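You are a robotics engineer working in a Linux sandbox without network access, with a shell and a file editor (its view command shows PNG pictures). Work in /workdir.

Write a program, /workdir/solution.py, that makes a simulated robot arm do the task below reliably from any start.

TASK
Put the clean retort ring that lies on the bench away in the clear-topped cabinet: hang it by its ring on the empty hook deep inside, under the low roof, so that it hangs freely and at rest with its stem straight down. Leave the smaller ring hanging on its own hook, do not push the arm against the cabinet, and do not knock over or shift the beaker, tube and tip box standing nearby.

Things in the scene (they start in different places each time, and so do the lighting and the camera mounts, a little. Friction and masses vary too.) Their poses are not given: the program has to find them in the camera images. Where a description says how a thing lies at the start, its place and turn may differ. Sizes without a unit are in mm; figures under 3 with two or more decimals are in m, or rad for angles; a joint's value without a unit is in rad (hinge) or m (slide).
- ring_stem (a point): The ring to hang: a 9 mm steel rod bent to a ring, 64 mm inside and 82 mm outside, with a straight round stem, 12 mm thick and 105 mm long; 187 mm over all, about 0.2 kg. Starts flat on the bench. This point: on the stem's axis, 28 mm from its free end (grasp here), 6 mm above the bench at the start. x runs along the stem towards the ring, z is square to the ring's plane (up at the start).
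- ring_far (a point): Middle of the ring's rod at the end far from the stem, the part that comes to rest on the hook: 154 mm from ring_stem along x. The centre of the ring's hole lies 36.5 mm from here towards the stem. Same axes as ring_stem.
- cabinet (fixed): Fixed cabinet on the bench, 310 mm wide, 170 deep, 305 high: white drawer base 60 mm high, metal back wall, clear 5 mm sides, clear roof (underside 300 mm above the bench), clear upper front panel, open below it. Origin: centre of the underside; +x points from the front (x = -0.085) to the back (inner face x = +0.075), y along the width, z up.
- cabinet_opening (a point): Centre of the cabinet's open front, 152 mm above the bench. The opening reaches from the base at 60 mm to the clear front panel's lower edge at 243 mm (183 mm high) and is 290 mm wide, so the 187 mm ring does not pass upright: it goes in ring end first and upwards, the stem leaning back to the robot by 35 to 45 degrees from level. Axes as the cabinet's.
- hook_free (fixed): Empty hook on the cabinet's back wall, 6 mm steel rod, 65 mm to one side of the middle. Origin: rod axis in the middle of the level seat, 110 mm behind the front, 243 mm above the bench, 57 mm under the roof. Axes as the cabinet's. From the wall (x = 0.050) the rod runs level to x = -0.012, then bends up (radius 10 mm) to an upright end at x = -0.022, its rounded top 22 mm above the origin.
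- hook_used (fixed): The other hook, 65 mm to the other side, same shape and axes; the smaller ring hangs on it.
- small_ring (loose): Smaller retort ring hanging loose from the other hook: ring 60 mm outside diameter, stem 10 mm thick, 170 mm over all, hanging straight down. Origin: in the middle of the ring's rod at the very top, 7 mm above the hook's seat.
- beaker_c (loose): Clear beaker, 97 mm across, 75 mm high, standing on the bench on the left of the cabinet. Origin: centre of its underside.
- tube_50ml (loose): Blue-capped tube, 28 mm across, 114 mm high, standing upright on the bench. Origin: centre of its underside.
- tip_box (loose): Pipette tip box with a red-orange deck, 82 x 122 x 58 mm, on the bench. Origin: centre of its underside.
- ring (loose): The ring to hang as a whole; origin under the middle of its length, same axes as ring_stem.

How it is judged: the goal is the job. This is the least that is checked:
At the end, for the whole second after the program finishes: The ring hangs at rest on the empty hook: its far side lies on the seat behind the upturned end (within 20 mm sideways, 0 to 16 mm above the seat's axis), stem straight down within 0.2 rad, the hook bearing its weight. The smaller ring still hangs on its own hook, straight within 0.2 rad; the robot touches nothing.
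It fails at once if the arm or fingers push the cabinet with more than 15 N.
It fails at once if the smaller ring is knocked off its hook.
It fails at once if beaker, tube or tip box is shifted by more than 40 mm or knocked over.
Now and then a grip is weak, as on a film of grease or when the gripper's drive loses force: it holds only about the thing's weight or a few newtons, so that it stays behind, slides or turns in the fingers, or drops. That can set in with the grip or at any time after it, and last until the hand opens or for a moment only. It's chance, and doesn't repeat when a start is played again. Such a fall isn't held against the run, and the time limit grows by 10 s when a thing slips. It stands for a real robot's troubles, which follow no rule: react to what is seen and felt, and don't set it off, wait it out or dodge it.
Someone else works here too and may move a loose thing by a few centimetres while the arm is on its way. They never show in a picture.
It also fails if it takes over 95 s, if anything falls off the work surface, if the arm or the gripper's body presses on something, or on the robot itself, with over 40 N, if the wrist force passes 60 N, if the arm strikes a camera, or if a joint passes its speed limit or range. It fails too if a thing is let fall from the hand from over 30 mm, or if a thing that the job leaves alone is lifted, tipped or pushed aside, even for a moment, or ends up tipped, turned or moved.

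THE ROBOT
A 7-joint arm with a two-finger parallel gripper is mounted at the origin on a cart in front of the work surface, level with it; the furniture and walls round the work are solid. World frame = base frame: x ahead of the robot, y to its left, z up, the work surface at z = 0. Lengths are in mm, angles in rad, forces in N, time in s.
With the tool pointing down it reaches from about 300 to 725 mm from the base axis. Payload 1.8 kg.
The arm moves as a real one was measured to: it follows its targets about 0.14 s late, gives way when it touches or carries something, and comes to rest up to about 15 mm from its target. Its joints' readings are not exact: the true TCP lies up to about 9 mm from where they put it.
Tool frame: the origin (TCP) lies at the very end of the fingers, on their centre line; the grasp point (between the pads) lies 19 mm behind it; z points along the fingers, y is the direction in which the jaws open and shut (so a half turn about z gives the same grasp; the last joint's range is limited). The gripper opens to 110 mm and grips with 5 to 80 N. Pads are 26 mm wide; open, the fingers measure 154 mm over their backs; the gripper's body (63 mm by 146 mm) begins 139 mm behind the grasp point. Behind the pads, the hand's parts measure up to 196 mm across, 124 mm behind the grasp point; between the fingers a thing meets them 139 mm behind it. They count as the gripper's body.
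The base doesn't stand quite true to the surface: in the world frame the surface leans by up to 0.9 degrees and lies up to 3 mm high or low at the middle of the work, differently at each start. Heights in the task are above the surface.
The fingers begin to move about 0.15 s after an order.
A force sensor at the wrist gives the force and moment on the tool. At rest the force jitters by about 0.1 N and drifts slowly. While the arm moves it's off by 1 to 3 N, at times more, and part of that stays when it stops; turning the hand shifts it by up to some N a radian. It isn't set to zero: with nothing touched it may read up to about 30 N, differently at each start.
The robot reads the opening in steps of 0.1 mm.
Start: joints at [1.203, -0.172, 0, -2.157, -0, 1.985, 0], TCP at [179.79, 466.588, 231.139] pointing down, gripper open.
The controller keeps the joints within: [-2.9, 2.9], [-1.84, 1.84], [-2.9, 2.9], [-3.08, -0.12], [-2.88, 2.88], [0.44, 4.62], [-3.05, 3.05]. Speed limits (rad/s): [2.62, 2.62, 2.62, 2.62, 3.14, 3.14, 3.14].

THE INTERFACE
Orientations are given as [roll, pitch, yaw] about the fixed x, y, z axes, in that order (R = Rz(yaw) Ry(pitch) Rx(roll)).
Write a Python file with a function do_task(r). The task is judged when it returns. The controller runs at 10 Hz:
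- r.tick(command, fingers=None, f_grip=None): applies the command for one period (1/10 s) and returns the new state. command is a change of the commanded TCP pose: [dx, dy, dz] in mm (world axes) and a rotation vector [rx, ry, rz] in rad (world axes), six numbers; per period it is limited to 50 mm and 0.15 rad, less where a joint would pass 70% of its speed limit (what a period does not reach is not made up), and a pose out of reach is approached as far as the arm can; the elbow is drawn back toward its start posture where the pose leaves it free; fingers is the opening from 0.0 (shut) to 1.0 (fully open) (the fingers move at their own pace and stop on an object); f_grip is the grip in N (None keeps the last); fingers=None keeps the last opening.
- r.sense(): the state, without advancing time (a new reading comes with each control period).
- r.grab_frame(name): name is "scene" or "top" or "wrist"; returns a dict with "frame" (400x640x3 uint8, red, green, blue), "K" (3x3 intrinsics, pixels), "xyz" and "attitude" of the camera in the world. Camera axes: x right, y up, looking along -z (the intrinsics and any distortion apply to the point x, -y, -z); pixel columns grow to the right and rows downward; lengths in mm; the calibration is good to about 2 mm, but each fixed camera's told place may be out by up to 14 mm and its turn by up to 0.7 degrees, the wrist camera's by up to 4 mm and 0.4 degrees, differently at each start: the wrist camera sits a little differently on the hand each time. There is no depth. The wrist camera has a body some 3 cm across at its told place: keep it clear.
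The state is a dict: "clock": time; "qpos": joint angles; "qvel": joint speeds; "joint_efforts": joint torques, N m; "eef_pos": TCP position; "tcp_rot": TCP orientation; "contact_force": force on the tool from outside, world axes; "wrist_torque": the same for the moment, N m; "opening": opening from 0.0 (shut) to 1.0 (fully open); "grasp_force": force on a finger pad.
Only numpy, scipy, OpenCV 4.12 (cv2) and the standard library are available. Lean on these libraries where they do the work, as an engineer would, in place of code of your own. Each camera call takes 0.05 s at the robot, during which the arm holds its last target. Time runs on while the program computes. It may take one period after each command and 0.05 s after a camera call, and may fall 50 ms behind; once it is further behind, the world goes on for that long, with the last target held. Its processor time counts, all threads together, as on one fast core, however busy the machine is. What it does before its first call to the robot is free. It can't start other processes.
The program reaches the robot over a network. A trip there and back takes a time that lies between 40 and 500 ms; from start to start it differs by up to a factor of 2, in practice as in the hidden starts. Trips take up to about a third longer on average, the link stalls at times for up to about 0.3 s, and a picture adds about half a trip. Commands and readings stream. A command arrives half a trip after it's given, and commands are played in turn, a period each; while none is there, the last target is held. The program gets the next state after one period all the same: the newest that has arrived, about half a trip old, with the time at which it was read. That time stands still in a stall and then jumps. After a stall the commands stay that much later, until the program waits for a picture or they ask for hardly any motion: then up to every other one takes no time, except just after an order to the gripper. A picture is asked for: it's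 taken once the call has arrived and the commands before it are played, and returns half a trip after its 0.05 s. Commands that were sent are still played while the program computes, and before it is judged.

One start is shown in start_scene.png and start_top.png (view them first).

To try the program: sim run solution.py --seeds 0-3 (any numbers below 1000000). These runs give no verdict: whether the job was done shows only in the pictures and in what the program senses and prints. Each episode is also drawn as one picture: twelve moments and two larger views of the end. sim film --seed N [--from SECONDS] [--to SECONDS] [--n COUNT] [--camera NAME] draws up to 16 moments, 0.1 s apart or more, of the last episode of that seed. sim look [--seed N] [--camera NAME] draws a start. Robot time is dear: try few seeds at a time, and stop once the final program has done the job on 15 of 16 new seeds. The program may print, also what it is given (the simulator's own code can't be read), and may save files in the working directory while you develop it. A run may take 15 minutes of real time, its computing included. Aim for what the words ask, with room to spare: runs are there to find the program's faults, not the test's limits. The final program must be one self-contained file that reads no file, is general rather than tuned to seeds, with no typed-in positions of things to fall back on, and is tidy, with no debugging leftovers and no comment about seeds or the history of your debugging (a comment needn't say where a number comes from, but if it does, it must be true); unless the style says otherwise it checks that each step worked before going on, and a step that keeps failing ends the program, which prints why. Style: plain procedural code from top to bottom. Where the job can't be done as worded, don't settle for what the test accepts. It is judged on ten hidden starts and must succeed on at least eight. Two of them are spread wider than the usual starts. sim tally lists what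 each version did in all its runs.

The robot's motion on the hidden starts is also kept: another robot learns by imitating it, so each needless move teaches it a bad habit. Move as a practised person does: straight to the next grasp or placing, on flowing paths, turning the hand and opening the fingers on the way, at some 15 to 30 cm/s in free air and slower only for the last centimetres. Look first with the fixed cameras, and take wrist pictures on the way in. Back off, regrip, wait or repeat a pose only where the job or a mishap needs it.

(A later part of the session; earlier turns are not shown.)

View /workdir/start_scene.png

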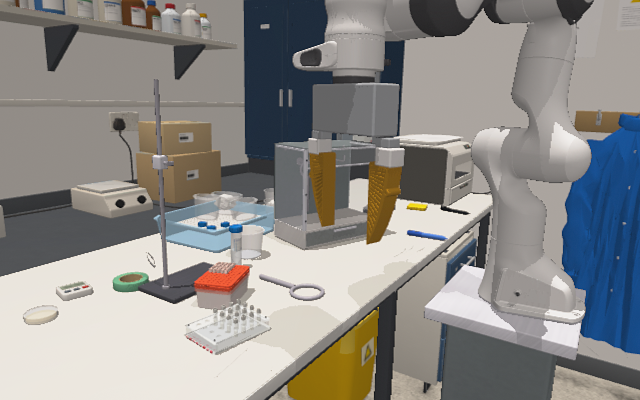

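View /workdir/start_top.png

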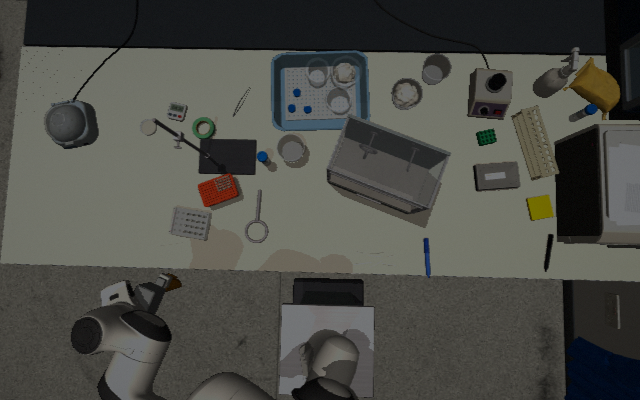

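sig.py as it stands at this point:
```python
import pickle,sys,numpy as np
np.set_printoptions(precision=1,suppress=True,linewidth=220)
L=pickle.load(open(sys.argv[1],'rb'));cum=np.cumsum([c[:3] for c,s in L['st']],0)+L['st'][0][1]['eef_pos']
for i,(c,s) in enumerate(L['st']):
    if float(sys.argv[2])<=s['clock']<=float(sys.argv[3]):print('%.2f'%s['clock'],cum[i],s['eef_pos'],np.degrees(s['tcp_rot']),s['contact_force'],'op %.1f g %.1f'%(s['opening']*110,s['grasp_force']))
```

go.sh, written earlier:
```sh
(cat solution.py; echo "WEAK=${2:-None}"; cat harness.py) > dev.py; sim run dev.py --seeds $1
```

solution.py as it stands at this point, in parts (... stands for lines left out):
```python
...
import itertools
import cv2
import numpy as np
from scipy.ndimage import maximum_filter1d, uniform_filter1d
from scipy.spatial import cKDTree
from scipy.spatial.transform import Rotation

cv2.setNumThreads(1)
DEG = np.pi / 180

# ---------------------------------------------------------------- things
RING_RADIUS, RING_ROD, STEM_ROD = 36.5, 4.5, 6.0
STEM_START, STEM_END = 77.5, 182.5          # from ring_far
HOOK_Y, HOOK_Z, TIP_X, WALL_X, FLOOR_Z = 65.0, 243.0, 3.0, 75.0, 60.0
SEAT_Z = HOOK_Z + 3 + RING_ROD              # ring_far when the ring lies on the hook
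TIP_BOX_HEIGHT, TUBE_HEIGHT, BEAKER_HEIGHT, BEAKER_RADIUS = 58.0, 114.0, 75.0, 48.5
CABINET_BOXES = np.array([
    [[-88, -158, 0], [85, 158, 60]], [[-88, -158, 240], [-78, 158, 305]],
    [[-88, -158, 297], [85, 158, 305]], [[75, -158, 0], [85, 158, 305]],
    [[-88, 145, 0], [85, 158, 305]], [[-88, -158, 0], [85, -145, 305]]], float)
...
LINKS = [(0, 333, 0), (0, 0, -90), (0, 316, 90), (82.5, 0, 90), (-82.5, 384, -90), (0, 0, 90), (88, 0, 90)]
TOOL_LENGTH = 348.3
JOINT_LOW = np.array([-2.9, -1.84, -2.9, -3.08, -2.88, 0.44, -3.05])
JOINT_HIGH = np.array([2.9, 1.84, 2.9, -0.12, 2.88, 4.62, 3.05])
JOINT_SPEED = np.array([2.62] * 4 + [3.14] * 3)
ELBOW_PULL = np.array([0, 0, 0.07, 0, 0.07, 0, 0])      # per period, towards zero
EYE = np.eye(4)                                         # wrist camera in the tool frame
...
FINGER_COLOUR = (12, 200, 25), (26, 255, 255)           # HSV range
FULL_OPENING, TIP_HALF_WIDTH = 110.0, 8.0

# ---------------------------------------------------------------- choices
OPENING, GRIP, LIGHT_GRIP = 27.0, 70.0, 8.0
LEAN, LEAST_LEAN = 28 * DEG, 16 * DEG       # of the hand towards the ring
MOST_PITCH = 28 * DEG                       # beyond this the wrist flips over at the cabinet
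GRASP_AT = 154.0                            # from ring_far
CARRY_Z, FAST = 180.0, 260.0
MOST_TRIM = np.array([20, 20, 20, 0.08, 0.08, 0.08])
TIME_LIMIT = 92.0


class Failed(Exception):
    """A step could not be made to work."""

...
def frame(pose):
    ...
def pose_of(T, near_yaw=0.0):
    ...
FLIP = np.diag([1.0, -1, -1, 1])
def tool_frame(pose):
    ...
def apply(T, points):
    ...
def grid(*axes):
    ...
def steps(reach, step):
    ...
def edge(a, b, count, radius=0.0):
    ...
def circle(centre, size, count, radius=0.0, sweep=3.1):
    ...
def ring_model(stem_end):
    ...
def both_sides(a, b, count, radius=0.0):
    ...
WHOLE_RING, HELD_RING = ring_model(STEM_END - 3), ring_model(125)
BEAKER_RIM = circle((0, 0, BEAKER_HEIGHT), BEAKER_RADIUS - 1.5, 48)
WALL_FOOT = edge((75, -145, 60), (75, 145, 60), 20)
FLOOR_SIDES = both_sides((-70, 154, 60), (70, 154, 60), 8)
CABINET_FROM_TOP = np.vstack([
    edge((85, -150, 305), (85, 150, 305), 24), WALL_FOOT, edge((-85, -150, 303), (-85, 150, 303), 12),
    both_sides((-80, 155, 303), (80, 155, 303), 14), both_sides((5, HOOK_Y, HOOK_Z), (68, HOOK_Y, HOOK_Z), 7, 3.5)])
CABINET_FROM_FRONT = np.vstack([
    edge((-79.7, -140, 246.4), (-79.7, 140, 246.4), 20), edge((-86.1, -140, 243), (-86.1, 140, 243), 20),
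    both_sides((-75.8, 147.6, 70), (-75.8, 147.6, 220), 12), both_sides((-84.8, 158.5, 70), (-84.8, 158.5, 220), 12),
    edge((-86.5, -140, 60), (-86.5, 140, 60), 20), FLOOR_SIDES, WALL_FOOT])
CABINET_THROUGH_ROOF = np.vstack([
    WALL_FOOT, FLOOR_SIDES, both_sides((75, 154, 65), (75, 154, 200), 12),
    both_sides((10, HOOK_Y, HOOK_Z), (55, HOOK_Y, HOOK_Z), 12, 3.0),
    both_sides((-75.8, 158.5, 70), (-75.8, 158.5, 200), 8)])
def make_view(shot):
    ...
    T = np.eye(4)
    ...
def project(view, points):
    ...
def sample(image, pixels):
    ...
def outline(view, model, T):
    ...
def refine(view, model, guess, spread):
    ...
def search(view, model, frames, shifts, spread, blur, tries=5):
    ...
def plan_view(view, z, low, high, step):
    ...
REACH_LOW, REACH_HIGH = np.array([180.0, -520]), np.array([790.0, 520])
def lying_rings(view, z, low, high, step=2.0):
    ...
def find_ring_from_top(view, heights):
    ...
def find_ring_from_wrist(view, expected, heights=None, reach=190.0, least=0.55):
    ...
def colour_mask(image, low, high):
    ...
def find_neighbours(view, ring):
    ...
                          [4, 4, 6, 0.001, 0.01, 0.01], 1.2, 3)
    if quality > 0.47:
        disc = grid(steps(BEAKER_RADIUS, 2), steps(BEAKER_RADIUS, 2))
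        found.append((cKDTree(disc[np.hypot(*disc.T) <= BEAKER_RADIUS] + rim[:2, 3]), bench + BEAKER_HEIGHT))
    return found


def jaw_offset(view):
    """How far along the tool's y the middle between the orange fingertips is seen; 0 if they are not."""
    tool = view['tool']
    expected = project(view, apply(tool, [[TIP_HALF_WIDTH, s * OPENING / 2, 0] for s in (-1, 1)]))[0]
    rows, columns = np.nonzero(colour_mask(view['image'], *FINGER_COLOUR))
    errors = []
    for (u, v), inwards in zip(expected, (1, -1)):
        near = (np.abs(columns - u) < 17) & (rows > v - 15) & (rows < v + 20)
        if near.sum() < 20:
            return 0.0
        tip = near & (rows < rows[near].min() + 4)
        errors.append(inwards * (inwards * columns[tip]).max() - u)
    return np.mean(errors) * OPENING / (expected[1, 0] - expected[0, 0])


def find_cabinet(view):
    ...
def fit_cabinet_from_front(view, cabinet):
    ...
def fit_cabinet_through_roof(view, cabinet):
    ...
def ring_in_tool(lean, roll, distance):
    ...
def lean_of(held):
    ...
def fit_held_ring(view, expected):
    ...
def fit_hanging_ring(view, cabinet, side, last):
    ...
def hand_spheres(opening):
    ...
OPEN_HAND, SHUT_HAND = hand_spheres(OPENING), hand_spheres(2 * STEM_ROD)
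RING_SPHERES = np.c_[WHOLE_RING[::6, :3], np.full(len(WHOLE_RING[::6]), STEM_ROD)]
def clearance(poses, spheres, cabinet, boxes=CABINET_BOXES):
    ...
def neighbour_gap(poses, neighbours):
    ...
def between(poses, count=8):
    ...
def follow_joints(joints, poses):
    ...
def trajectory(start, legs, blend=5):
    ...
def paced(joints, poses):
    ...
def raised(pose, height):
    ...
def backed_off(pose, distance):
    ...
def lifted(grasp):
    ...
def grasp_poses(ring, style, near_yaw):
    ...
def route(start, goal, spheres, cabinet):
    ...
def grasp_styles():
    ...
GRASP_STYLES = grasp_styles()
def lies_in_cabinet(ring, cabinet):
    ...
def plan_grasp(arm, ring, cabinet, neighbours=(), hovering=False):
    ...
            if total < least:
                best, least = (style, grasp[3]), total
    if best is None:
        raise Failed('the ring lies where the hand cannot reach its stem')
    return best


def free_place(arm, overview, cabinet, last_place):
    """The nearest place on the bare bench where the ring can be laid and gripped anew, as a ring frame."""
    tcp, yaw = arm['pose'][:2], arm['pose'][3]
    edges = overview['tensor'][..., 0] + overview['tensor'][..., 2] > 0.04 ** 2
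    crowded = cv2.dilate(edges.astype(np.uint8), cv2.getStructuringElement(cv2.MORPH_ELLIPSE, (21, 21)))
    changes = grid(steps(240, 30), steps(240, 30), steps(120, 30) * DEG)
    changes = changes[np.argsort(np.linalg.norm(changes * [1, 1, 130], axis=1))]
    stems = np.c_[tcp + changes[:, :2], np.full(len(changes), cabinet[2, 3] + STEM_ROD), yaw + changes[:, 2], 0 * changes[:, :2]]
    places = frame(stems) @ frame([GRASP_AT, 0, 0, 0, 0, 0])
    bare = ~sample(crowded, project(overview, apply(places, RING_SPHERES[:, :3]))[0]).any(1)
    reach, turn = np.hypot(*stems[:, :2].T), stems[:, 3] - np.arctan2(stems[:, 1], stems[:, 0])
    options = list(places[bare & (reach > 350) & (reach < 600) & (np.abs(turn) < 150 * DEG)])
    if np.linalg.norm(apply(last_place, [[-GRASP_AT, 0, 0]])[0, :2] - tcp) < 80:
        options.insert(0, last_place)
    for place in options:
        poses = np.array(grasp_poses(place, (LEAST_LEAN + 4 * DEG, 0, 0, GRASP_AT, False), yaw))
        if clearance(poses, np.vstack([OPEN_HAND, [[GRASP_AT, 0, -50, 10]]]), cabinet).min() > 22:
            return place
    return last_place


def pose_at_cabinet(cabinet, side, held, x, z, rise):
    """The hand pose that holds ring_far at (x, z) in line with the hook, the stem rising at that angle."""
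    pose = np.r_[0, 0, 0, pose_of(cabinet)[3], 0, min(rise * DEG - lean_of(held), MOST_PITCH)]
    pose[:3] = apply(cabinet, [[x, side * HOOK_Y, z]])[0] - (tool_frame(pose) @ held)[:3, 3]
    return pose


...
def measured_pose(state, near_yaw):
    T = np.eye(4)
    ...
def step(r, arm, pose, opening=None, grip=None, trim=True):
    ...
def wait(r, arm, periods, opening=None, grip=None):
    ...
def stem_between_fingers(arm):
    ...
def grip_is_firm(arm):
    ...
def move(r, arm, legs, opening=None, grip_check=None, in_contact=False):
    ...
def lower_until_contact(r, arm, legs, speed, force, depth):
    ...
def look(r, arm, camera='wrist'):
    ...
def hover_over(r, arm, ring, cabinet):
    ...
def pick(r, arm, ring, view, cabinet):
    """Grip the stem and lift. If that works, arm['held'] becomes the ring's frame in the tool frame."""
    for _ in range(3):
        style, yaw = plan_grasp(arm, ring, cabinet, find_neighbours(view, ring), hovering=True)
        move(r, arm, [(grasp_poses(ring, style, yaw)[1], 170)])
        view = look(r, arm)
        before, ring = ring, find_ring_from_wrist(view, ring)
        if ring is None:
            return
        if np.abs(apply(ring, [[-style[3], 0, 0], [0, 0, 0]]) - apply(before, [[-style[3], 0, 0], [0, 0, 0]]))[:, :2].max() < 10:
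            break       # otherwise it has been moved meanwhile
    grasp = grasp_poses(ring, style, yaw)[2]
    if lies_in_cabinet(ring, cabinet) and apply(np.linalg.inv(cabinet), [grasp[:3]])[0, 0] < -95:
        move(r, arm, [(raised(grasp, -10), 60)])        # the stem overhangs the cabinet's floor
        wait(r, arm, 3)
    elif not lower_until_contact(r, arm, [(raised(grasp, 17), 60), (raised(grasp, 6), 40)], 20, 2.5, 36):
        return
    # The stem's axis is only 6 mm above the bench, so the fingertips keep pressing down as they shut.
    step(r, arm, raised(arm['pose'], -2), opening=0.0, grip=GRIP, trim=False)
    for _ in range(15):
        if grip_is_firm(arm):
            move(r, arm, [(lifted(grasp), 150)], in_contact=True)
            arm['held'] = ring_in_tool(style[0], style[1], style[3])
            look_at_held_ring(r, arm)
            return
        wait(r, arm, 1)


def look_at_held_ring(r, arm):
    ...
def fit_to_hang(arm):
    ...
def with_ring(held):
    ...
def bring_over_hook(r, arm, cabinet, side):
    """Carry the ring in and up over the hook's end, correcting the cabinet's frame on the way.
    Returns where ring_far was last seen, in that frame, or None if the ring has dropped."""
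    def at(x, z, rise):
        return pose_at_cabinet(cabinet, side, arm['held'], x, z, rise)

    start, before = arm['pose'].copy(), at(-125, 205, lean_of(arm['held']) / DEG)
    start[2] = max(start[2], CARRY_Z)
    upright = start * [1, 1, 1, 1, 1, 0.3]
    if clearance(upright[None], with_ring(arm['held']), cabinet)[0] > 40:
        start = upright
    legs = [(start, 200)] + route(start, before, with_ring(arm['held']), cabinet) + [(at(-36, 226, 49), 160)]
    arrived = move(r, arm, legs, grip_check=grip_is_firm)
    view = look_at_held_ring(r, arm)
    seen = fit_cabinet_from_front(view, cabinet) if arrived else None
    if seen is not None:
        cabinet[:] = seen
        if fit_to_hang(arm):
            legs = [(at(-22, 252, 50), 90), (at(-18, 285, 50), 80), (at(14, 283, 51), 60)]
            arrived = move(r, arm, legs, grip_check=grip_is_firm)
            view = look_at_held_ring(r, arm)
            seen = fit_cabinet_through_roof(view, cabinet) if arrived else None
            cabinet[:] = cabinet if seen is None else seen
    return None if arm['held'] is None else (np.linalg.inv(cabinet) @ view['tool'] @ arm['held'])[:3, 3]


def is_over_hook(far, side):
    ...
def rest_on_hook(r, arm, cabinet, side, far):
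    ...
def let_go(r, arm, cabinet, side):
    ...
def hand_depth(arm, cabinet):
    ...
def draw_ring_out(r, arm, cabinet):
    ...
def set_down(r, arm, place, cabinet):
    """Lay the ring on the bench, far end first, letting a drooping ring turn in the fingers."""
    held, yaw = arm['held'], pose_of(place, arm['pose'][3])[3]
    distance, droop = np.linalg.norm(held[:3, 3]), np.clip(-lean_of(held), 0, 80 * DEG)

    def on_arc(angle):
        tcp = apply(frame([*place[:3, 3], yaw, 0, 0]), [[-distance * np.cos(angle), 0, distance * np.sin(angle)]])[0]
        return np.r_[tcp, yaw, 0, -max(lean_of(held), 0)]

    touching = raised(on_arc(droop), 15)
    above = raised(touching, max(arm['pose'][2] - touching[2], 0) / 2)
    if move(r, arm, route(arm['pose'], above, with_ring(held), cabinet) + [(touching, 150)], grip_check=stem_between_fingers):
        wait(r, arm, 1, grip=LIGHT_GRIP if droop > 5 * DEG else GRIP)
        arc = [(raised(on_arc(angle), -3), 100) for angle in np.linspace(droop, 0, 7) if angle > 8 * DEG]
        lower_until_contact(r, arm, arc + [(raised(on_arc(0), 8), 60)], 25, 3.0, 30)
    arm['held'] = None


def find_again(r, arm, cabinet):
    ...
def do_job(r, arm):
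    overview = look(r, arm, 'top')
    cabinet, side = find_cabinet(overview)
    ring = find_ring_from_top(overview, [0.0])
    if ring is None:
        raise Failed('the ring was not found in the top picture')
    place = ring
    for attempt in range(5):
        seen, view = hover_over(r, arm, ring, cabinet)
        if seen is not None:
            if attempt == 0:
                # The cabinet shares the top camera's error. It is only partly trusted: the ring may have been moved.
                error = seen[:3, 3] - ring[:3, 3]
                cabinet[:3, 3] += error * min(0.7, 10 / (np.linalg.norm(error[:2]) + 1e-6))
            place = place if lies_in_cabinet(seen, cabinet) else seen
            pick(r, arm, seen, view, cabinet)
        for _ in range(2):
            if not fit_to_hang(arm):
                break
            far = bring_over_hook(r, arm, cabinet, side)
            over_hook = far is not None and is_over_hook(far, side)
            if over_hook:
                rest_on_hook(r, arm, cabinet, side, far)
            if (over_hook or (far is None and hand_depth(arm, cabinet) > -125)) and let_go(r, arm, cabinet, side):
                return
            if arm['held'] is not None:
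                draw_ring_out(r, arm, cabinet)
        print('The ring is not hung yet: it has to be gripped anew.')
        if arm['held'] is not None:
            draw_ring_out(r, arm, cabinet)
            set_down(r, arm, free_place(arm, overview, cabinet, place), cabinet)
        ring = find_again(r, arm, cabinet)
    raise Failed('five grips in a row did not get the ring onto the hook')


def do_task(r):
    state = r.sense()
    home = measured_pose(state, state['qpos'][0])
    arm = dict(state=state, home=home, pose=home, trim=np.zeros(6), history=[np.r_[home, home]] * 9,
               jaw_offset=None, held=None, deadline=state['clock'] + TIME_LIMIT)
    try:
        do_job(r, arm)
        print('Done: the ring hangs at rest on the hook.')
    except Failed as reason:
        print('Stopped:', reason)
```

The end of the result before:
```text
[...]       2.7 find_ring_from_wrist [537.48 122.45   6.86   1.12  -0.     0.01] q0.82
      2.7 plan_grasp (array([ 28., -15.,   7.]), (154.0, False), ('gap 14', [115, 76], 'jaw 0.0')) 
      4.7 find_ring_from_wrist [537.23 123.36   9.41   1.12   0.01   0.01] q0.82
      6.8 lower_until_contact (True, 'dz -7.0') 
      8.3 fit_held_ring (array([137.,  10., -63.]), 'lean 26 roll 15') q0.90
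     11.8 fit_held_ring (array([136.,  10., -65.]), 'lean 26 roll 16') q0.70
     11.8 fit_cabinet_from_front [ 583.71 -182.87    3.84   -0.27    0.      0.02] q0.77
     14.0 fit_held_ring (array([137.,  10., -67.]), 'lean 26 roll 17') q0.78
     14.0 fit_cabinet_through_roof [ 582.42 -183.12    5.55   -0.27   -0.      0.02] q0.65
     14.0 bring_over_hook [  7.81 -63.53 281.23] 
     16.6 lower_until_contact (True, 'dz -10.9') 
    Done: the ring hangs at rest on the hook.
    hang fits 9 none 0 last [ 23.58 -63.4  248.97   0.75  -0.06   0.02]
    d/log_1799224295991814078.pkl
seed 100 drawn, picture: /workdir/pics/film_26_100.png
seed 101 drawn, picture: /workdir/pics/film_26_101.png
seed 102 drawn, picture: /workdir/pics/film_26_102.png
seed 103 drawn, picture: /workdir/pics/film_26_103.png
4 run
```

```bash
cd /workdir && cp solution.py bak1.py && python3 - <<'E'
s=open('solution.py').read()
a=s.index('def free_place('); b=s.index('def pose_at_cabinet(')
s=s[:a]+'''def yaw_to_lay(arm, heading):
    """The hand's yaw for laying the ring with that heading. A dangling ring can be laid forwards or backwards."""
    period = np.pi if lean_of(arm['held']) < -60 * DEG else 2 * np.pi
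    return heading - period * np.round((heading - arm['pose'][3]) / period)


def free_place(arm, overview, cabinet, last_place):
    """The nearest place on the bare bench where the ring can be laid and gripped anew, as a ring frame."""
    far = (tool_frame(arm['pose']) @ arm['held'])[:2, 3]
    edges = overview['tensor'][..., 0] + overview['tensor'][..., 2] > 0.04 ** 2
    crowded = cv2.dilate(edges.astype(np.uint8), cv2.getStructuringElement(cv2.MORPH_ELLIPSE, (21, 21)))
    poses = grid(far[0] + steps(240, 30), far[1] + steps(240, 30), [cabinet[2, 3] + STEM_ROD],
                 arm['pose'][3] + np.arange(0, 360, 30) * DEG, [0], [0])
    places = np.vstack([frame(poses), [last_place]])
    yaws = yaw_to_lay(arm, np.arctan2(places[:, 1, 0], places[:, 0, 0]))
    stems = apply(places, [[-GRASP_AT, 0, 0]])[:, 0]
    reach, turn = np.hypot(*stems[:, :2].T), yaws - np.arctan2(stems[:, 1], stems[:, 0])
    usable = ~sample(crowded, project(overview, apply(places, RING_SPHERES[:, :3]))[0]).any(1)
    usable &= (reach > 350) & (reach < 600) & (np.abs(turn) < 150 * DEG)
    usable[-1] = True
    for k in np.argsort(np.linalg.norm(np.c_[places[:, :2, 3] - far, 130 * (yaws - arm['pose'][3])], axis=1)):
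        if usable[k]:
            regrip = np.array(grasp_poses(places[k], (LEAST_LEAN + 4 * DEG, 0, 0, GRASP_AT, False), 0))
            if min(clearance(np.vstack([regrip, np.r_[stems[k], yaws[k], 0, 0]]), OPEN_HAND, cabinet)) > 22:
                return places[k]
    return last_place


'''+s[b:]
s=s.replace("""    held, yaw = arm['held'], pose_of(place, arm['pose'][3])[3]
""","""    held, heading = arm['held'], pose_of(place)[3]
""")
s=s.replace("""        tcp = apply(frame([*place[:3, 3], yaw, 0, 0]), [[-distance * np.cos(angle), 0, distance * np.sin(angle)]])[0]
        return np.r_[tcp, yaw, 0, -max(lean_of(held), 0)]
""","""        tcp = apply(frame([*place[:3, 3], heading, 0, 0]), [[-distance * np.cos(angle), 0, distance * np.sin(angle)]])
        return np.r_[tcp[0], yaw_to_lay(arm, heading), 0, -max(lean_of(held), 0)]
""")
s=s.replace("""    if move(r, arm, route(arm['pose'], above, with_ring(held), cabinet) + [(touching, 150)], grip_check=stem_between_fingers):
""","""    legs = [(pose, 150) for pose, _ in route(arm['pose'], above, with_ring(held), cabinet)] + [(touching, 150)]
    if move(r, arm, legs, grip_check=stem_between_fingers):
""")
s=s.replace("HOOK_Y, HOOK_Z, TIP_X, WALL_X, FLOOR_Z = 65.0, 243.0, 3.0, 75.0, 60.0","HOOK_Y, HOOK_Z, TIP_X, FLOOR_Z = 65.0, 243.0, 3.0, 60.0")
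open('solution.py','w').write(s)
E
grep -n WALL_X solution.py; bash go.sh 3 "(28,999)"
```

```text
seed 3: ran (16.34 s, 0.64 s of it while the program computed)
  peaks (forces smoothed over 0.04 s; joint_speed as a share of its limit): {'wrist_N': 11.44, 'joint_speed': 0.32}; upsets: ['ring was moved 25 mm at 1.6 s']
  printed:
      0.0 find_cabinet (array([ 569.65, -235.47,   -0.17]), -1) q0.82
      0.0 find_ring_from_top [503.07 225.12   6.     1.02   0.    -0.  ] 
      0.0 plan_grasp (array([28.,  0.,  0.]), (154.0, False), '') 
      2.5 find_ring_from_wrist [496.31 266.3    0.63   1.03  -0.01  -0.02] q0.82
      2.5 plan_grasp (array([28.,  0.,  0.]), (154.0, False), ('gap 50', [], 'jaw 1.4')) 
      4.1 find_ring_from_wrist [494.6  267.23   8.32   1.03  -0.01   0.03] q0.87
      6.3 lower_until_contact (True, 'dz -4.4') 
      7.7 fit_held_ring (array([133.,  -1., -74.]), 'lean 30 roll -1') q0.87
      [test: weak grip] 9.325
      9.5 move aborted 9.815384615384616 5.626451836433262 [ 1.75 -1.81  0.2 ]
      9.5 fit_held_ring (array([101.,   2., 113.]), 'lean -48 roll -1') q0.89
      9.5 bring_over_hook [-190.93  267.26   56.04] 
    The ring is not hung yet: it has to be gripped anew.
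      9.5 free_place [496.31 266.3    0.63   1.03  -0.01  -0.02] 
     10.7 move aborted 0.4619004524886878 0.0 [ 3.02 -0.09 -0.47]
     10.7 set_down None 
     11.6 find_ring_from_wrist None q0.48
     11.6 find_ring_from_top None 
     14.6 find_ring_from_top None 
    Stopped: the ring is lost: no camera sees it lying within reach
    d/log_1799224391305147301.pkl
seed 3 drawn, picture: /workdir/pics/film_27_3.png
1 run
```

```bash
cd /workdir && export OMP_NUM_THREADS=1 OPENBLAS_NUM_THREADS=1; cat > t7.py <<'E'
import pickle,sys,numpy as np,cv2
from solution import *
L=pickle.load(open(sys.argv[1],'rb'))
ov=make_view(L['shots'][0][2]); cab,side=find_cabinet(ov)
edges = ov['tensor'][..., 0] + ov['tensor'][..., 2] > 0.04 ** 2
crowded = cv2.dilate(edges.astype(np.uint8), cv2.getStructuringElement(cv2.MORPH_ELLIPSE, (21, 21)))
im=ov['image'].copy(); im[crowded>0]//=2
for x in range(200,700,100):
  for y in range(-400,500,100):
    p=project(ov,np.array([[x,y,0.]]))[0][0]; cv2.circle(im,tuple(int(v) for v in p),1,(255,0,0),-1)
cv2.imwrite('o.png',cv2.resize(im,None,fx=2,fy=2)[...,::-1])
E
python3 t7.py d/log_1799224391305147301.pkl; python3 sig.py d/log_1799224391305147301.pkl 9.3 11; sim film --seed 3 --from 9.4 --to 11.8 --n 16 --camera scene
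```

View /workdir/o.png

```text
9.32 [355.8  28.8 182.6] [403.4  96.4 183.3] [179.8   9.9  52.9] [ 1.4 -1.6 -1.3] op 7.2 g 70.0
9.43 [344.1   5.7 182.2] [390.4  72.9 182.1] [-179.7    9.    49.9] [ 0.7 -0.1 -1.5] op 7.2 g 70.0
9.53 [332.7 -17.2 182. ] [376.7  49.5 179.4] [-179.1    8.2   46.3] [ 1.7 -1.8  0.2] op 9.8 g 5.6
10.00 [333.7 -15.5 182.3] [331.  -19.4 175.9] [-178.2    4.3   33.4] [ 0.8 -0.9 -1.4] op 9.2 g 5.0
10.08 [339.  -10.7 182.6] [330.7 -18.6 176.9] [-178.4    4.1   33.2] [ 0.9 -1.  -2.7] op 9.2 g 5.0
10.19 [345.8  -1.8 181.9] [330.  -17.5 175.8] [-178.5    4.2   33.1] [ 2.6  0.5 -4.7] op 8.5 g 5.0
10.29 [353.9  10.1 180.8] [333.8 -15.  176.2] [-179.1    3.8   33.3] [ 3.2 -1.1 -0.2] op 8.1 g 5.0
10.41 [361.2  22.6 179.4] [339.5 -10.3 178.1] [179.9   3.3  34. ] [ 2.8 -0.4 -2.1] op 8.2 g 5.0
10.49 [368.5  35.7 177.6] [343.8  -4.4 178.9] [179.3   2.9  34.8] [ 1.5 -0.2 -2.2] op 7.9 g 5.0
10.60 [375.9  49.1 175.4] [348.3   5.6 178. ] [178.9   2.7  35.9] [ 1.7 -1.2 -0.2] op 1.3 g 0.0
10.71 [383.4  62.  173.4] [354.7  18.  177.9] [178.6   2.6  37.3] [ 3.  -0.1 -0.5] op 0.5 g 0.0
10.79 [384.3  61.6 173. ] [360.6  28.8 177.5] [178.6   2.5  38.3] [ 0.8  0.4 -0.5] op 0.5 g 0.0
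10.90 [384.3  61.6 173. ] [368.8  43.2 175.9] [178.7   2.4  39.9] [ 1.6 -0.3 -0.1] op 0.5 g 0.0
picture: /workdir/pics/part_9_3.png
```

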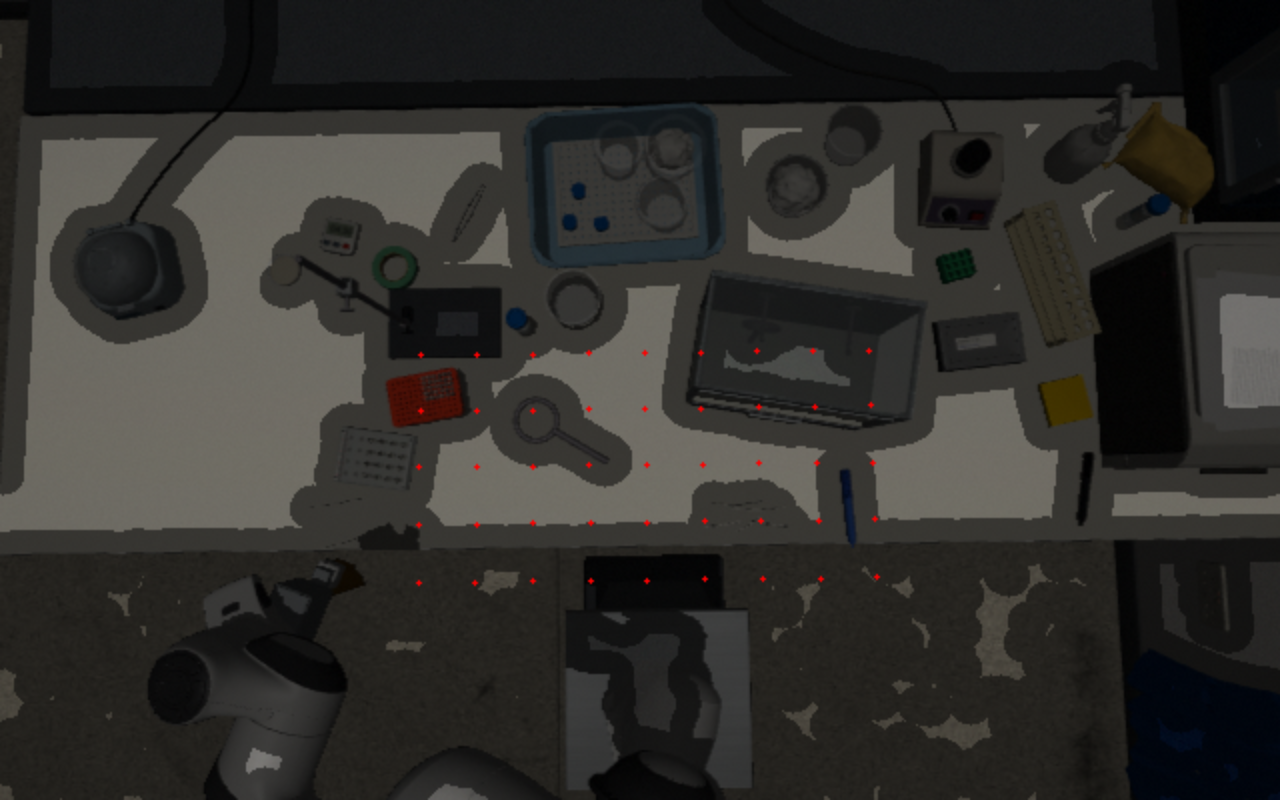

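View /workdir/pics/part_9_3.png

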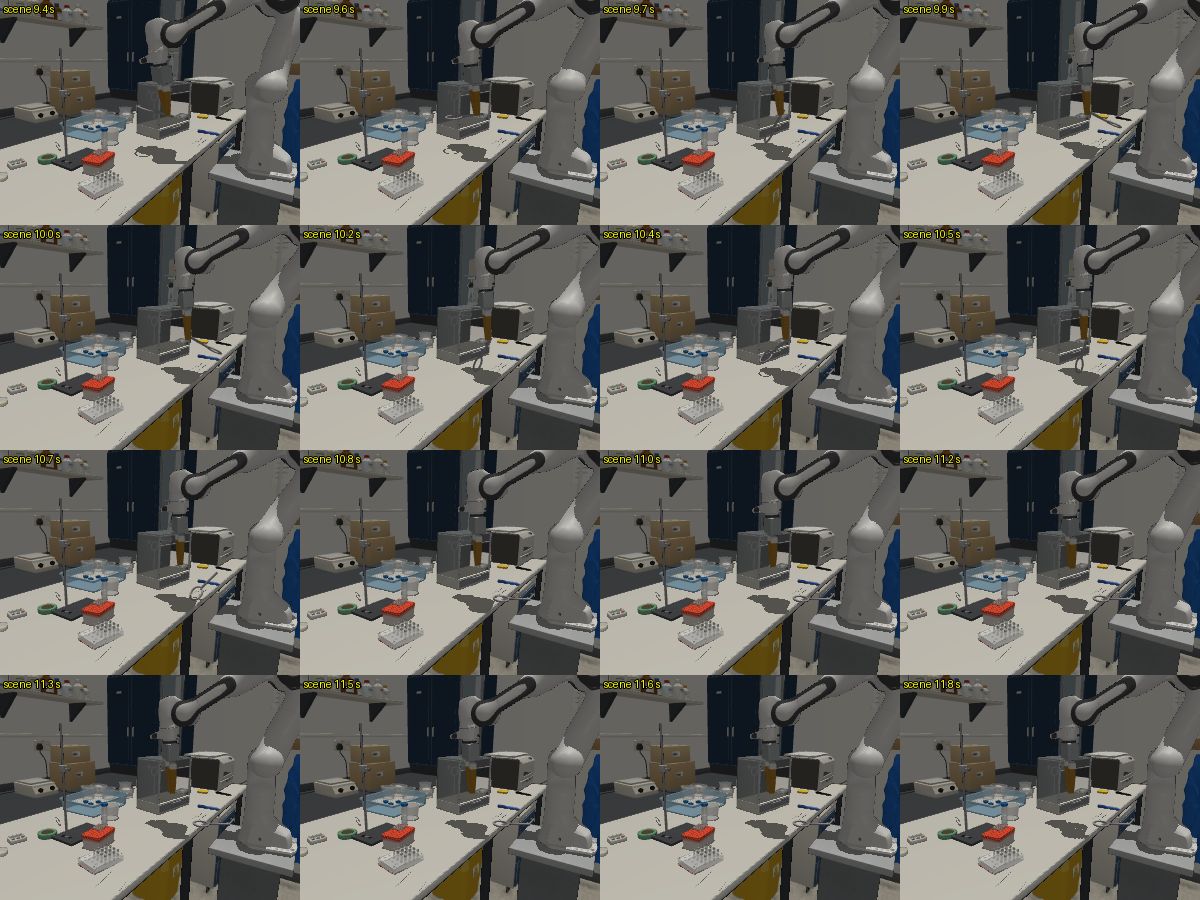

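```bash
cd /workdir && export OMP_NUM_THREADS=1 OPENBLAS_NUM_THREADS=1; cat t2.py t4.py; ls looks | head -5
```

```text
import solution as S,time,pickle,glob,cv2,numpy as np
from solution import *
np.set_printoptions(precision=2,suppress=True,linewidth=200)
K=np.array([[419.925,0,320.265],[0,419.925,195.548],[0,0,1]])
o=[];out=[]
Q=[]
_s=S.search
def spy(*a,**k):
    r=_s(*a,**k);Q.append(r[1]);return r
S.search=spy
for s in range(90):
    im=cv2.imread(f'looks/{s}.png')[...,::-1].copy()
    t=time.time();v=make_view(dict(frame=im,K=K,xyz=[407,20,1468],attitude=[.085,0,-1.58]));t0=time.time()
    f=lying_rings(v,6,REACH_LOW,REACH_HIGH);t1=time.time()
    try:cab,side=find_cabinet(v)
    except Failed: print('FAIL');cab=np.eye(4)
    t2=time.time();out.append((f[0][1],cab,side))
    print(s,np.array([x[0] for x in f]),pose_of(cab),side,np.array(Q[-2:]),'%.2f %.2f %.2f'%(t0-t,t1-t0,t2-t1))
    w=cv2.convertScaleAbs(im[...,::-1],alpha=1.6)
    for p in project(v,apply(cab,grid([-85,85],[-155,155],[305])))[0]: cv2.circle(w,tuple(np.rint(p).astype(int)),1,(0,0,255),-1)
    for p in project(v,apply(f[0][1],[[-36.5,0,0],[-154,0,0]]))[0]: cv2.circle(w,tuple(np.rint(p).astype(int)),1,(0,0,255),-1)
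    cv2.circle(w,tuple(np.rint(project(v,apply(cab,[[3,65*side,243]]))[0][0]).astype(int)),1,(0,255,0),-1)
    w=w[100:280,190:490].copy();cv2.putText(w,str(s),(2,12),0,.45,(0,0,255));o.append(w)
pickle.dump(out,open('d/scenes.pkl','wb'))
for k in range(3):cv2.imwrite(f'm{k}.png',np.vstack([np.hstack(o[i:i+5]) for i in range(k*30,k*30+30,5)]))
import time,pickle,numpy as np,sys
from solution import *
np.set_printoptions(precision=2,suppress=True,linewidth=200)
Q0=np.array([1.203,-.172,0,-2.157,0,1.985,0]);home=np.array([179.8,466.6,231.1,1.203,0,0])
for s,(ring,cab,side) in enumerate(pickle.load(open('d/scenes.pkl','rb'))):
    cab=frame(pose_of(cab)*[1,1,0,1,0,0]);arm=dict(pose=home,state=dict(qpos=Q0));t=time.time()
    try:style,yaw=plan_grasp(arm,ring,cab)
    except Failed as e:print(s,e);continue
    hv,nr,g=grasp_poses(ring,style,yaw);l1=route(home,hv,OPEN_HAND,cab);t1=time.time()
    held=ring_in_tool(style[0],style[1],style[3]);at=lambda *a:pose_at_cabinet(cab,side,held,*a)
    up=raised(backed_off(g,15),40);start=up.copy();start[2]=CARRY_Z;u=start*[1,1,1,1,1,.3]
    if clearance(u[None],with_ring(held),cab)[0]>40:start=u
    l2=route(start,at(-125,215,lean_of(held)/DEG),with_ring(held),cab);t2=time.time()
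    A=trajectory(home,l1+[(nr,170),(g,40)]);B=trajectory(g,[(up,150),(start,200)]+l2);C=trajectory(B[-1],[(at(-42,220,48),160),(at(-22,250,50),90),(at(-16,281,50),80),(at(12,280,51),60),(at(12,280,51),60),(at(16,271,53),40),(at(17,SEAT_Z,58),40)])
    J=follow_joints(Q0,np.vstack([A,B,C]));m=np.minimum(J-JOINT_LOW,JOINT_HIGH-J);sp=np.abs(np.diff(J,axis=0))*10/JOINT_SPEED
    print(s,(np.array(style[:3])/DEG).round(),style[3:],'legs',len(l1),len(l2),'gapA %.0f B %.0f C %.0f ring %.0f'%(clearance(A,OPEN_HAND,cab).min(),clearance(B,with_ring(held),cab).min(),clearance(C,SHUT_HAND,cab).min(),clearance(C,with_ring(held),cab).min()),'marg %.2f j%d'%(m.min(),m.min(0).argmin()+1),'spd %.2f j%d@%d/%d,%d'%(sp.max(),sp.max(0).argmax()+1,sp.max(1).argmax(),len(A),len(A)+len(B)),'q6 %.2f q5 %.2f'%(J[-1,5],J[-1,4]),'t %.2f %.2f'%(t1-t,t2-t1))
0.png
1.png
10.png
11.png
12.png
```

```bash
cd /workdir && export OMP_NUM_THREADS=1 OPENBLAS_NUM_THREADS=1; cat > t8.py <<'E'
import pickle,numpy as np,cv2,solution as S
from solution import *
K=np.array([[419.925,0,320.265],[0,419.925,195.548],[0,0,1]])
Q0=np.array([1.203,-.172,0,-2.157,0,1.985,0]);home=np.array([179.8,466.6,231.1,1.203,0,0])
res=[]
for s,(ring,cab,side) in enumerate(pickle.load(open('d/scenes.pkl','rb'))):
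    v=make_view(dict(frame=cv2.imread(f'looks/{s}.png')[...,::-1].copy(),K=K,xyz=[407,20,1468],attitude=[.085,0,-1.58]))
    lo=np.array([300.,0]);m=colour_mask(plan_view(v,114,lo,[720,450],1.5),(100,170,40),(120,255,255))
    pts=lo+1.5*np.argwhere(m)[:,::-1]
    cab=frame(pose_of(cab)*[1,1,0,1,0,0]);arm=dict(pose=home,state=dict(qpos=Q0))
    style,yaw=plan_grasp(arm,ring,cab);g=grasp_poses(ring,style,yaw)[2]
    held=ring_in_tool(style[0],style[1],style[3]);at=lambda *a:pose_at_cabinet(cab,side,held,*a)
    out=[]
    for cz in (180,150,125):
        start=lifted(g);p0=start.copy();start[2]=cz;u=start*[1,1,1,1,1,.3]
        if clearance(u[None],with_ring(held),cab)[0]>40:start=u
        B=trajectory(p0,[(start,200)]+route(start,at(-125,205,28),with_ring(held),cab))
        sp=with_ring(held);P=apply(tool_frame(B),sp[:,:3]).reshape(-1,3);rad=np.tile(sp[:,3],len(B))
        d=cKDTree(pts).query(P[:,:2])[0] if len(pts) else np.full(len(P),999.)
        out.append((np.hypot(d,np.maximum(P[:,2]-114,0))-rad).min())
    res.append((s,len(pts),*(pts.mean(0).round() if len(pts) else (0,0)),*np.round(out)))
res=np.array(res);np.set_printoptions(suppress=True);print(res[np.argsort(res[:,-1])][:15]);print(res[:,1].min(),res[:,2:4].min(0),res[:,2:4].max(0))
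E
python3 t8.py
```

```text
[[  2. 353. 585. 162.  31.  28.  12.]
 [ 40. 347. 579.  97.  58.  32.  20.]
 [  5. 377. 652. 236.  25.  25.  25.]
 [ 80. 393. 600. 254.  37.  37.  37.]
 [ 87. 362. 641. 241.  39.  39.  39.]
 [ 75. 391. 611. 250.  40.  40.  40.]
 [ 49. 360. 639. 222.  41.  41.  41.]
 [ 13. 344. 662. 219.  43.  43.  43.]
 [ 29. 387. 619. 236.  43.  43.  43.]
 [ 26. 372. 620. 238.  47.  47.  47.]
 [ 36. 340. 649. 214.  50.  50.  50.]
 [ 69. 323. 587. 211.  51.  51.  51.]
 [ 72. 332. 629. 254.  52.  52.  52.]
 [ 10. 320. 631. 246.  55.  55.  55.]
 [ 19. 313. 614. 233.  55.  55.  55.]]
0.0 [0. 0.] [672. 257.]
```

```bash
cd /workdir && python3 - <<'E'
s=open('solution.py').read()
def rep(a,b):
    global s
    assert s.count(a)==1,a
    s=s.replace(a,b)
rep("CARRY_Z, FAST = 180.0, 260.0\n","CARRY_Z = 125.0                             # so low that a slipping ring lands rather than swings off\nFAST = 260.0\n")
rep("""        style, yaw = plan_grasp(arm, ring, cabinet, find_neighbours(view, ring), hovering=True)
""","""        neighbours = find_neighbours(view, ring)
        arm['carry_z'] = max([CARRY_Z] + [top + 45 for _, top in neighbours])
        style, yaw = plan_grasp(arm, ring, cabinet, neighbours, hovering=True)
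""")
rep("start[2] = max(start[2], CARRY_Z)","start[2] = max(start[2], arm['carry_z'])")
rep("jaw_offset=None, held=None, deadline","jaw_offset=None, held=None, carry_z=CARRY_Z, deadline")
rep("""    edges = overview['tensor'][..., 0] + overview['tensor'][..., 2] > 0.04 ** 2
    crowded = cv2.dilate(edges.astype(np.uint8), cv2.getStructuringElement(cv2.MORPH_ELLIPSE, (21, 21)))
""","")
rep("~sample(crowded, project(","~sample(overview['clutter'], project(")
rep("""def jaw_offset(view):""","""def clutter_in(view, ring):
    \"\"\"A mask of the picture's parts that are not bare bench once the ring has been taken away.\"\"\"
    edges = (view['tensor'][..., 0] + view['tensor'][..., 2] > 0.04 ** 2).astype(np.uint8)
    for pixel in project(view, apply(ring, WHOLE_RING[:, :3]))[0]:
        cv2.circle(edges, np.rint(pixel).astype(int), 6, 0, -1)
    return cv2.dilate(edges, cv2.getStructuringElement(cv2.MORPH_ELLIPSE, (21, 21)))


def jaw_offset(view):""")
rep("""    place = ring
    for attempt""","""    place, overview['clutter'] = ring, clutter_in(overview, ring)
    for attempt""")
open('solution.py','w').write(s)
E
bash go.sh 3 "(24,999)"; bash go.sh 104 "(20,999)"
```

```text
seed 3: ran (39.49 s, 1.77 s of it while the program computed)
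  peaks (forces smoothed over 0.04 s; joint_speed as a share of its limit): {'wrist_N': 12.58, 'joint_speed': 0.36}; upsets: ['ring was moved 25 mm at 1.6 s']
  printed:
      0.0 find_cabinet (array([ 569.65, -235.47,   -0.17]), -1) q0.82
      0.0 find_ring_from_top [503.07 225.12   6.     1.02   0.    -0.  ] 
      0.0 plan_grasp (array([28.,  0.,  0.]), (154.0, False), '') 
      2.5 find_ring_from_wrist [496.31 266.3    0.63   1.03  -0.01  -0.02] q0.82
      2.5 plan_grasp (array([28.,  0.,  0.]), (154.0, False), ('gap 50', [], 'jaw 1.4')) 
      4.1 find_ring_from_wrist [494.6  267.23   8.32   1.03  -0.01   0.03] q0.87
      6.3 lower_until_contact (True, 'dz -4.4') 
      7.7 fit_held_ring (array([133.,  -1., -74.]), 'lean 30 roll -1') q0.87
      [test: weak grip] 8.925
      9.1 move aborted 9.815384615384616 5.627533975057304 [ 2.47  0.94 -1.74]
      9.1 fit_held_ring (array([112.,  -1., 102.]), 'lean -42 roll -0') q0.92
      9.1 bring_over_hook [-170.65  367.53   11.83] 
    The ring is not hung yet: it has to be gripped anew.
      9.1 free_place [480.36 135.66   4.71   0.81   0.    -0.  ] 
     13.3 lower_until_contact (True, 'dz -14.4') 
     13.3 set_down None 
     14.9 find_ring_from_wrist [461.24 147.88   1.52   0.82   0.    -0.02] q0.81
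     14.9 find_again [461.24 147.88   1.52   0.82   0.    -0.02] q0.81
     14.9 plan_grasp (array([28.,  0.,  0.]), (154.0, False), '') 
     16.4 find_ring_from_wrist [461.85 148.81   6.23   0.81   0.    -0.02] q0.87
     16.4 plan_grasp (array([28.,  0.,  0.]), (154.0, False), ('gap 50', [], 'jaw 1.4')) 
     17.8 find_ring_from_wrist [461.26 149.49   6.8    0.82  -0.02   0.04] q0.88
     20.1 lower_until_contact (True, 'dz -3.5') 
     21.4 fit_held_ring (array([132.,  -2., -74.]), 'lean 30 roll -1') q0.86
     24.6 fit_held_ring (array([131.,  -2., -75.]), 'lean 30 roll -1') q0.63
     24.6 fit_cabinet_from_front [ 577.31 -224.36    5.67   -0.16    0.01    0.03] q0.79
     26.8 fit_held_ring (array([131.,  -2., -75.]), 'lean 30 roll -1') q0.78
     26.8 fit_cabinet_through_roof [ 576.26 -224.27    6.43   -0.16    0.      0.03] q0.65
     26.8 bring_over_hook [  6.28 -59.64 284.84] 
     29.4 lower_until_contact (True, 'dz -8.8') 
    Done: the ring hangs at rest on the hook.
    hang fits 13 none 0 last [ 23.69 -64.79 249.77   0.07  -0.01   0.  ]
    d/log_1799224553065134781.pkl
seed 3 drawn, picture: /workdir/pics/film_28_3.png
1 run
seed 104: ran (44.32 s, 1.91 s of it while the program computed)
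  peaks (forces smoothed over 0.04 s; joint_speed as a share of its limit): {'wrist_N': 11.42, 'joint_speed': 0.36}
  printed:
      0.0 find_cabinet (array([ 574.11, -192.63,   -0.32]), 1) q0.75
      0.0 find_ring_from_top [443.88 131.39   6.    -0.99   0.    -0.  ] 
      0.0 plan_grasp (array([28.,  0.,  0.]), (154.0, False), '') 
      2.5 find_ring_from_wrist [463.68 131.59  13.3   -1.01   0.    -0.01] q0.85
      2.5 plan_grasp (array([28.,  0.,  0.]), (154.0, False), ('gap 50', [65], 'jaw 0.0')) 
      4.0 find_ring_from_wrist [464.34 129.9    9.32  -1.    -0.    -0.04] q0.85
      6.3 lower_until_contact (True, 'dz -9.5') 
      7.6 fit_held_ring (array([136.,   0., -72.]), 'lean 26 roll 2') q0.92
      [test: weak grip] 8.4583
      8.7 move aborted 9.815384615384616 4.840266346000135 [ 0.37 -3.91  3.56]
      8.7 fit_held_ring (array([130.,  -1.,  72.]), 'lean -31 roll 1') q0.82
      8.7 bring_over_hook [-237.4   297.65    7.94] 
    The ring is not hung yet: it has to be gripped anew.
      8.7 free_place [450.67 141.96   9.69  -0.97   0.    -0.  ] 
     11.9 lower_until_contact (True, 'dz -4.4') 
     11.9 set_down None 
     13.6 find_ring_from_wrist [457.18 142.35  12.02  -0.93   0.01  -0.01] q0.84
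     13.6 find_again [457.18 142.35  12.02  -0.93   0.01  -0.01] q0.84
     13.6 plan_grasp (array([28.,  0.,  0.]), (154.0, False), '') 
     14.7 find_ring_from_wrist [457.79 141.58  12.42  -0.93   0.01  -0.01] q0.85
     14.7 plan_grasp (array([28.,  0.,  0.]), (154.0, False), ('gap 50', [64], 'jaw 0.0')) 
     16.2 find_ring_from_wrist [458.33 139.82   9.66  -0.93   0.02  -0.04] q0.89
     18.6 lower_until_contact (True, 'dz -9.3') 
    The ring is not hung yet: it has to be gripped anew.
     21.7 find_ring_from_wrist [464.52 142.31  13.18  -0.93   0.02  -0.  ] q0.86
     21.7 find_again [464.52 142.31  13.18  -0.93   0.02  -0.  ] q0.86
     21.7 plan_grasp (array([28.,  0.,  0.]), (154.0, False), '') 
     22.7 find_ring_from_wrist [464.5  142.56  13.68  -0.93   0.03  -0.01] q0.86
     22.7 plan_grasp (array([28.,  0.,  0.]), (154.0, False), ('gap 50', [66], 'jaw 0.0')) 
     24.2 find_ring_from_wrist [465.2  141.3   10.11  -0.92   0.    -0.03] q0.88
     26.5 lower_until_contact (True, 'dz -10.9') 
     27.8 fit_held_ring (array([136.,  -0., -70.]), 'lean 25 roll 2') q0.91
     31.1 fit_held_ring (array([134.,  -1., -71.]), 'lean 27 roll -1') q0.78
     31.1 fit_cabinet_from_front [ 593.69 -199.46   -6.11   -0.33   -0.     -0.  ] q0.66
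     33.3 fit_held_ring (array([133.,  -1., -73.]), 'lean 28 roll -1') q0.82
     33.3 fit_cabinet_through_roof [ 593.58 -200.51    2.29   -0.32   -0.     -0.  ] q0.51
     33.3 bring_over_hook [  6.36  66.8  271.38] 
     35.4 lower_until_contact (True, 'dz -5.2') 
    Done: the ring hangs at rest on the hook.
    hang fits 11 none 0 last [ 25.61  65.82 253.9   -0.01   0.     0.01]
    d/log_1799224623622244097.pkl
seed 104 drawn, picture: /workdir/pics/film_29_104.png
1 run
```

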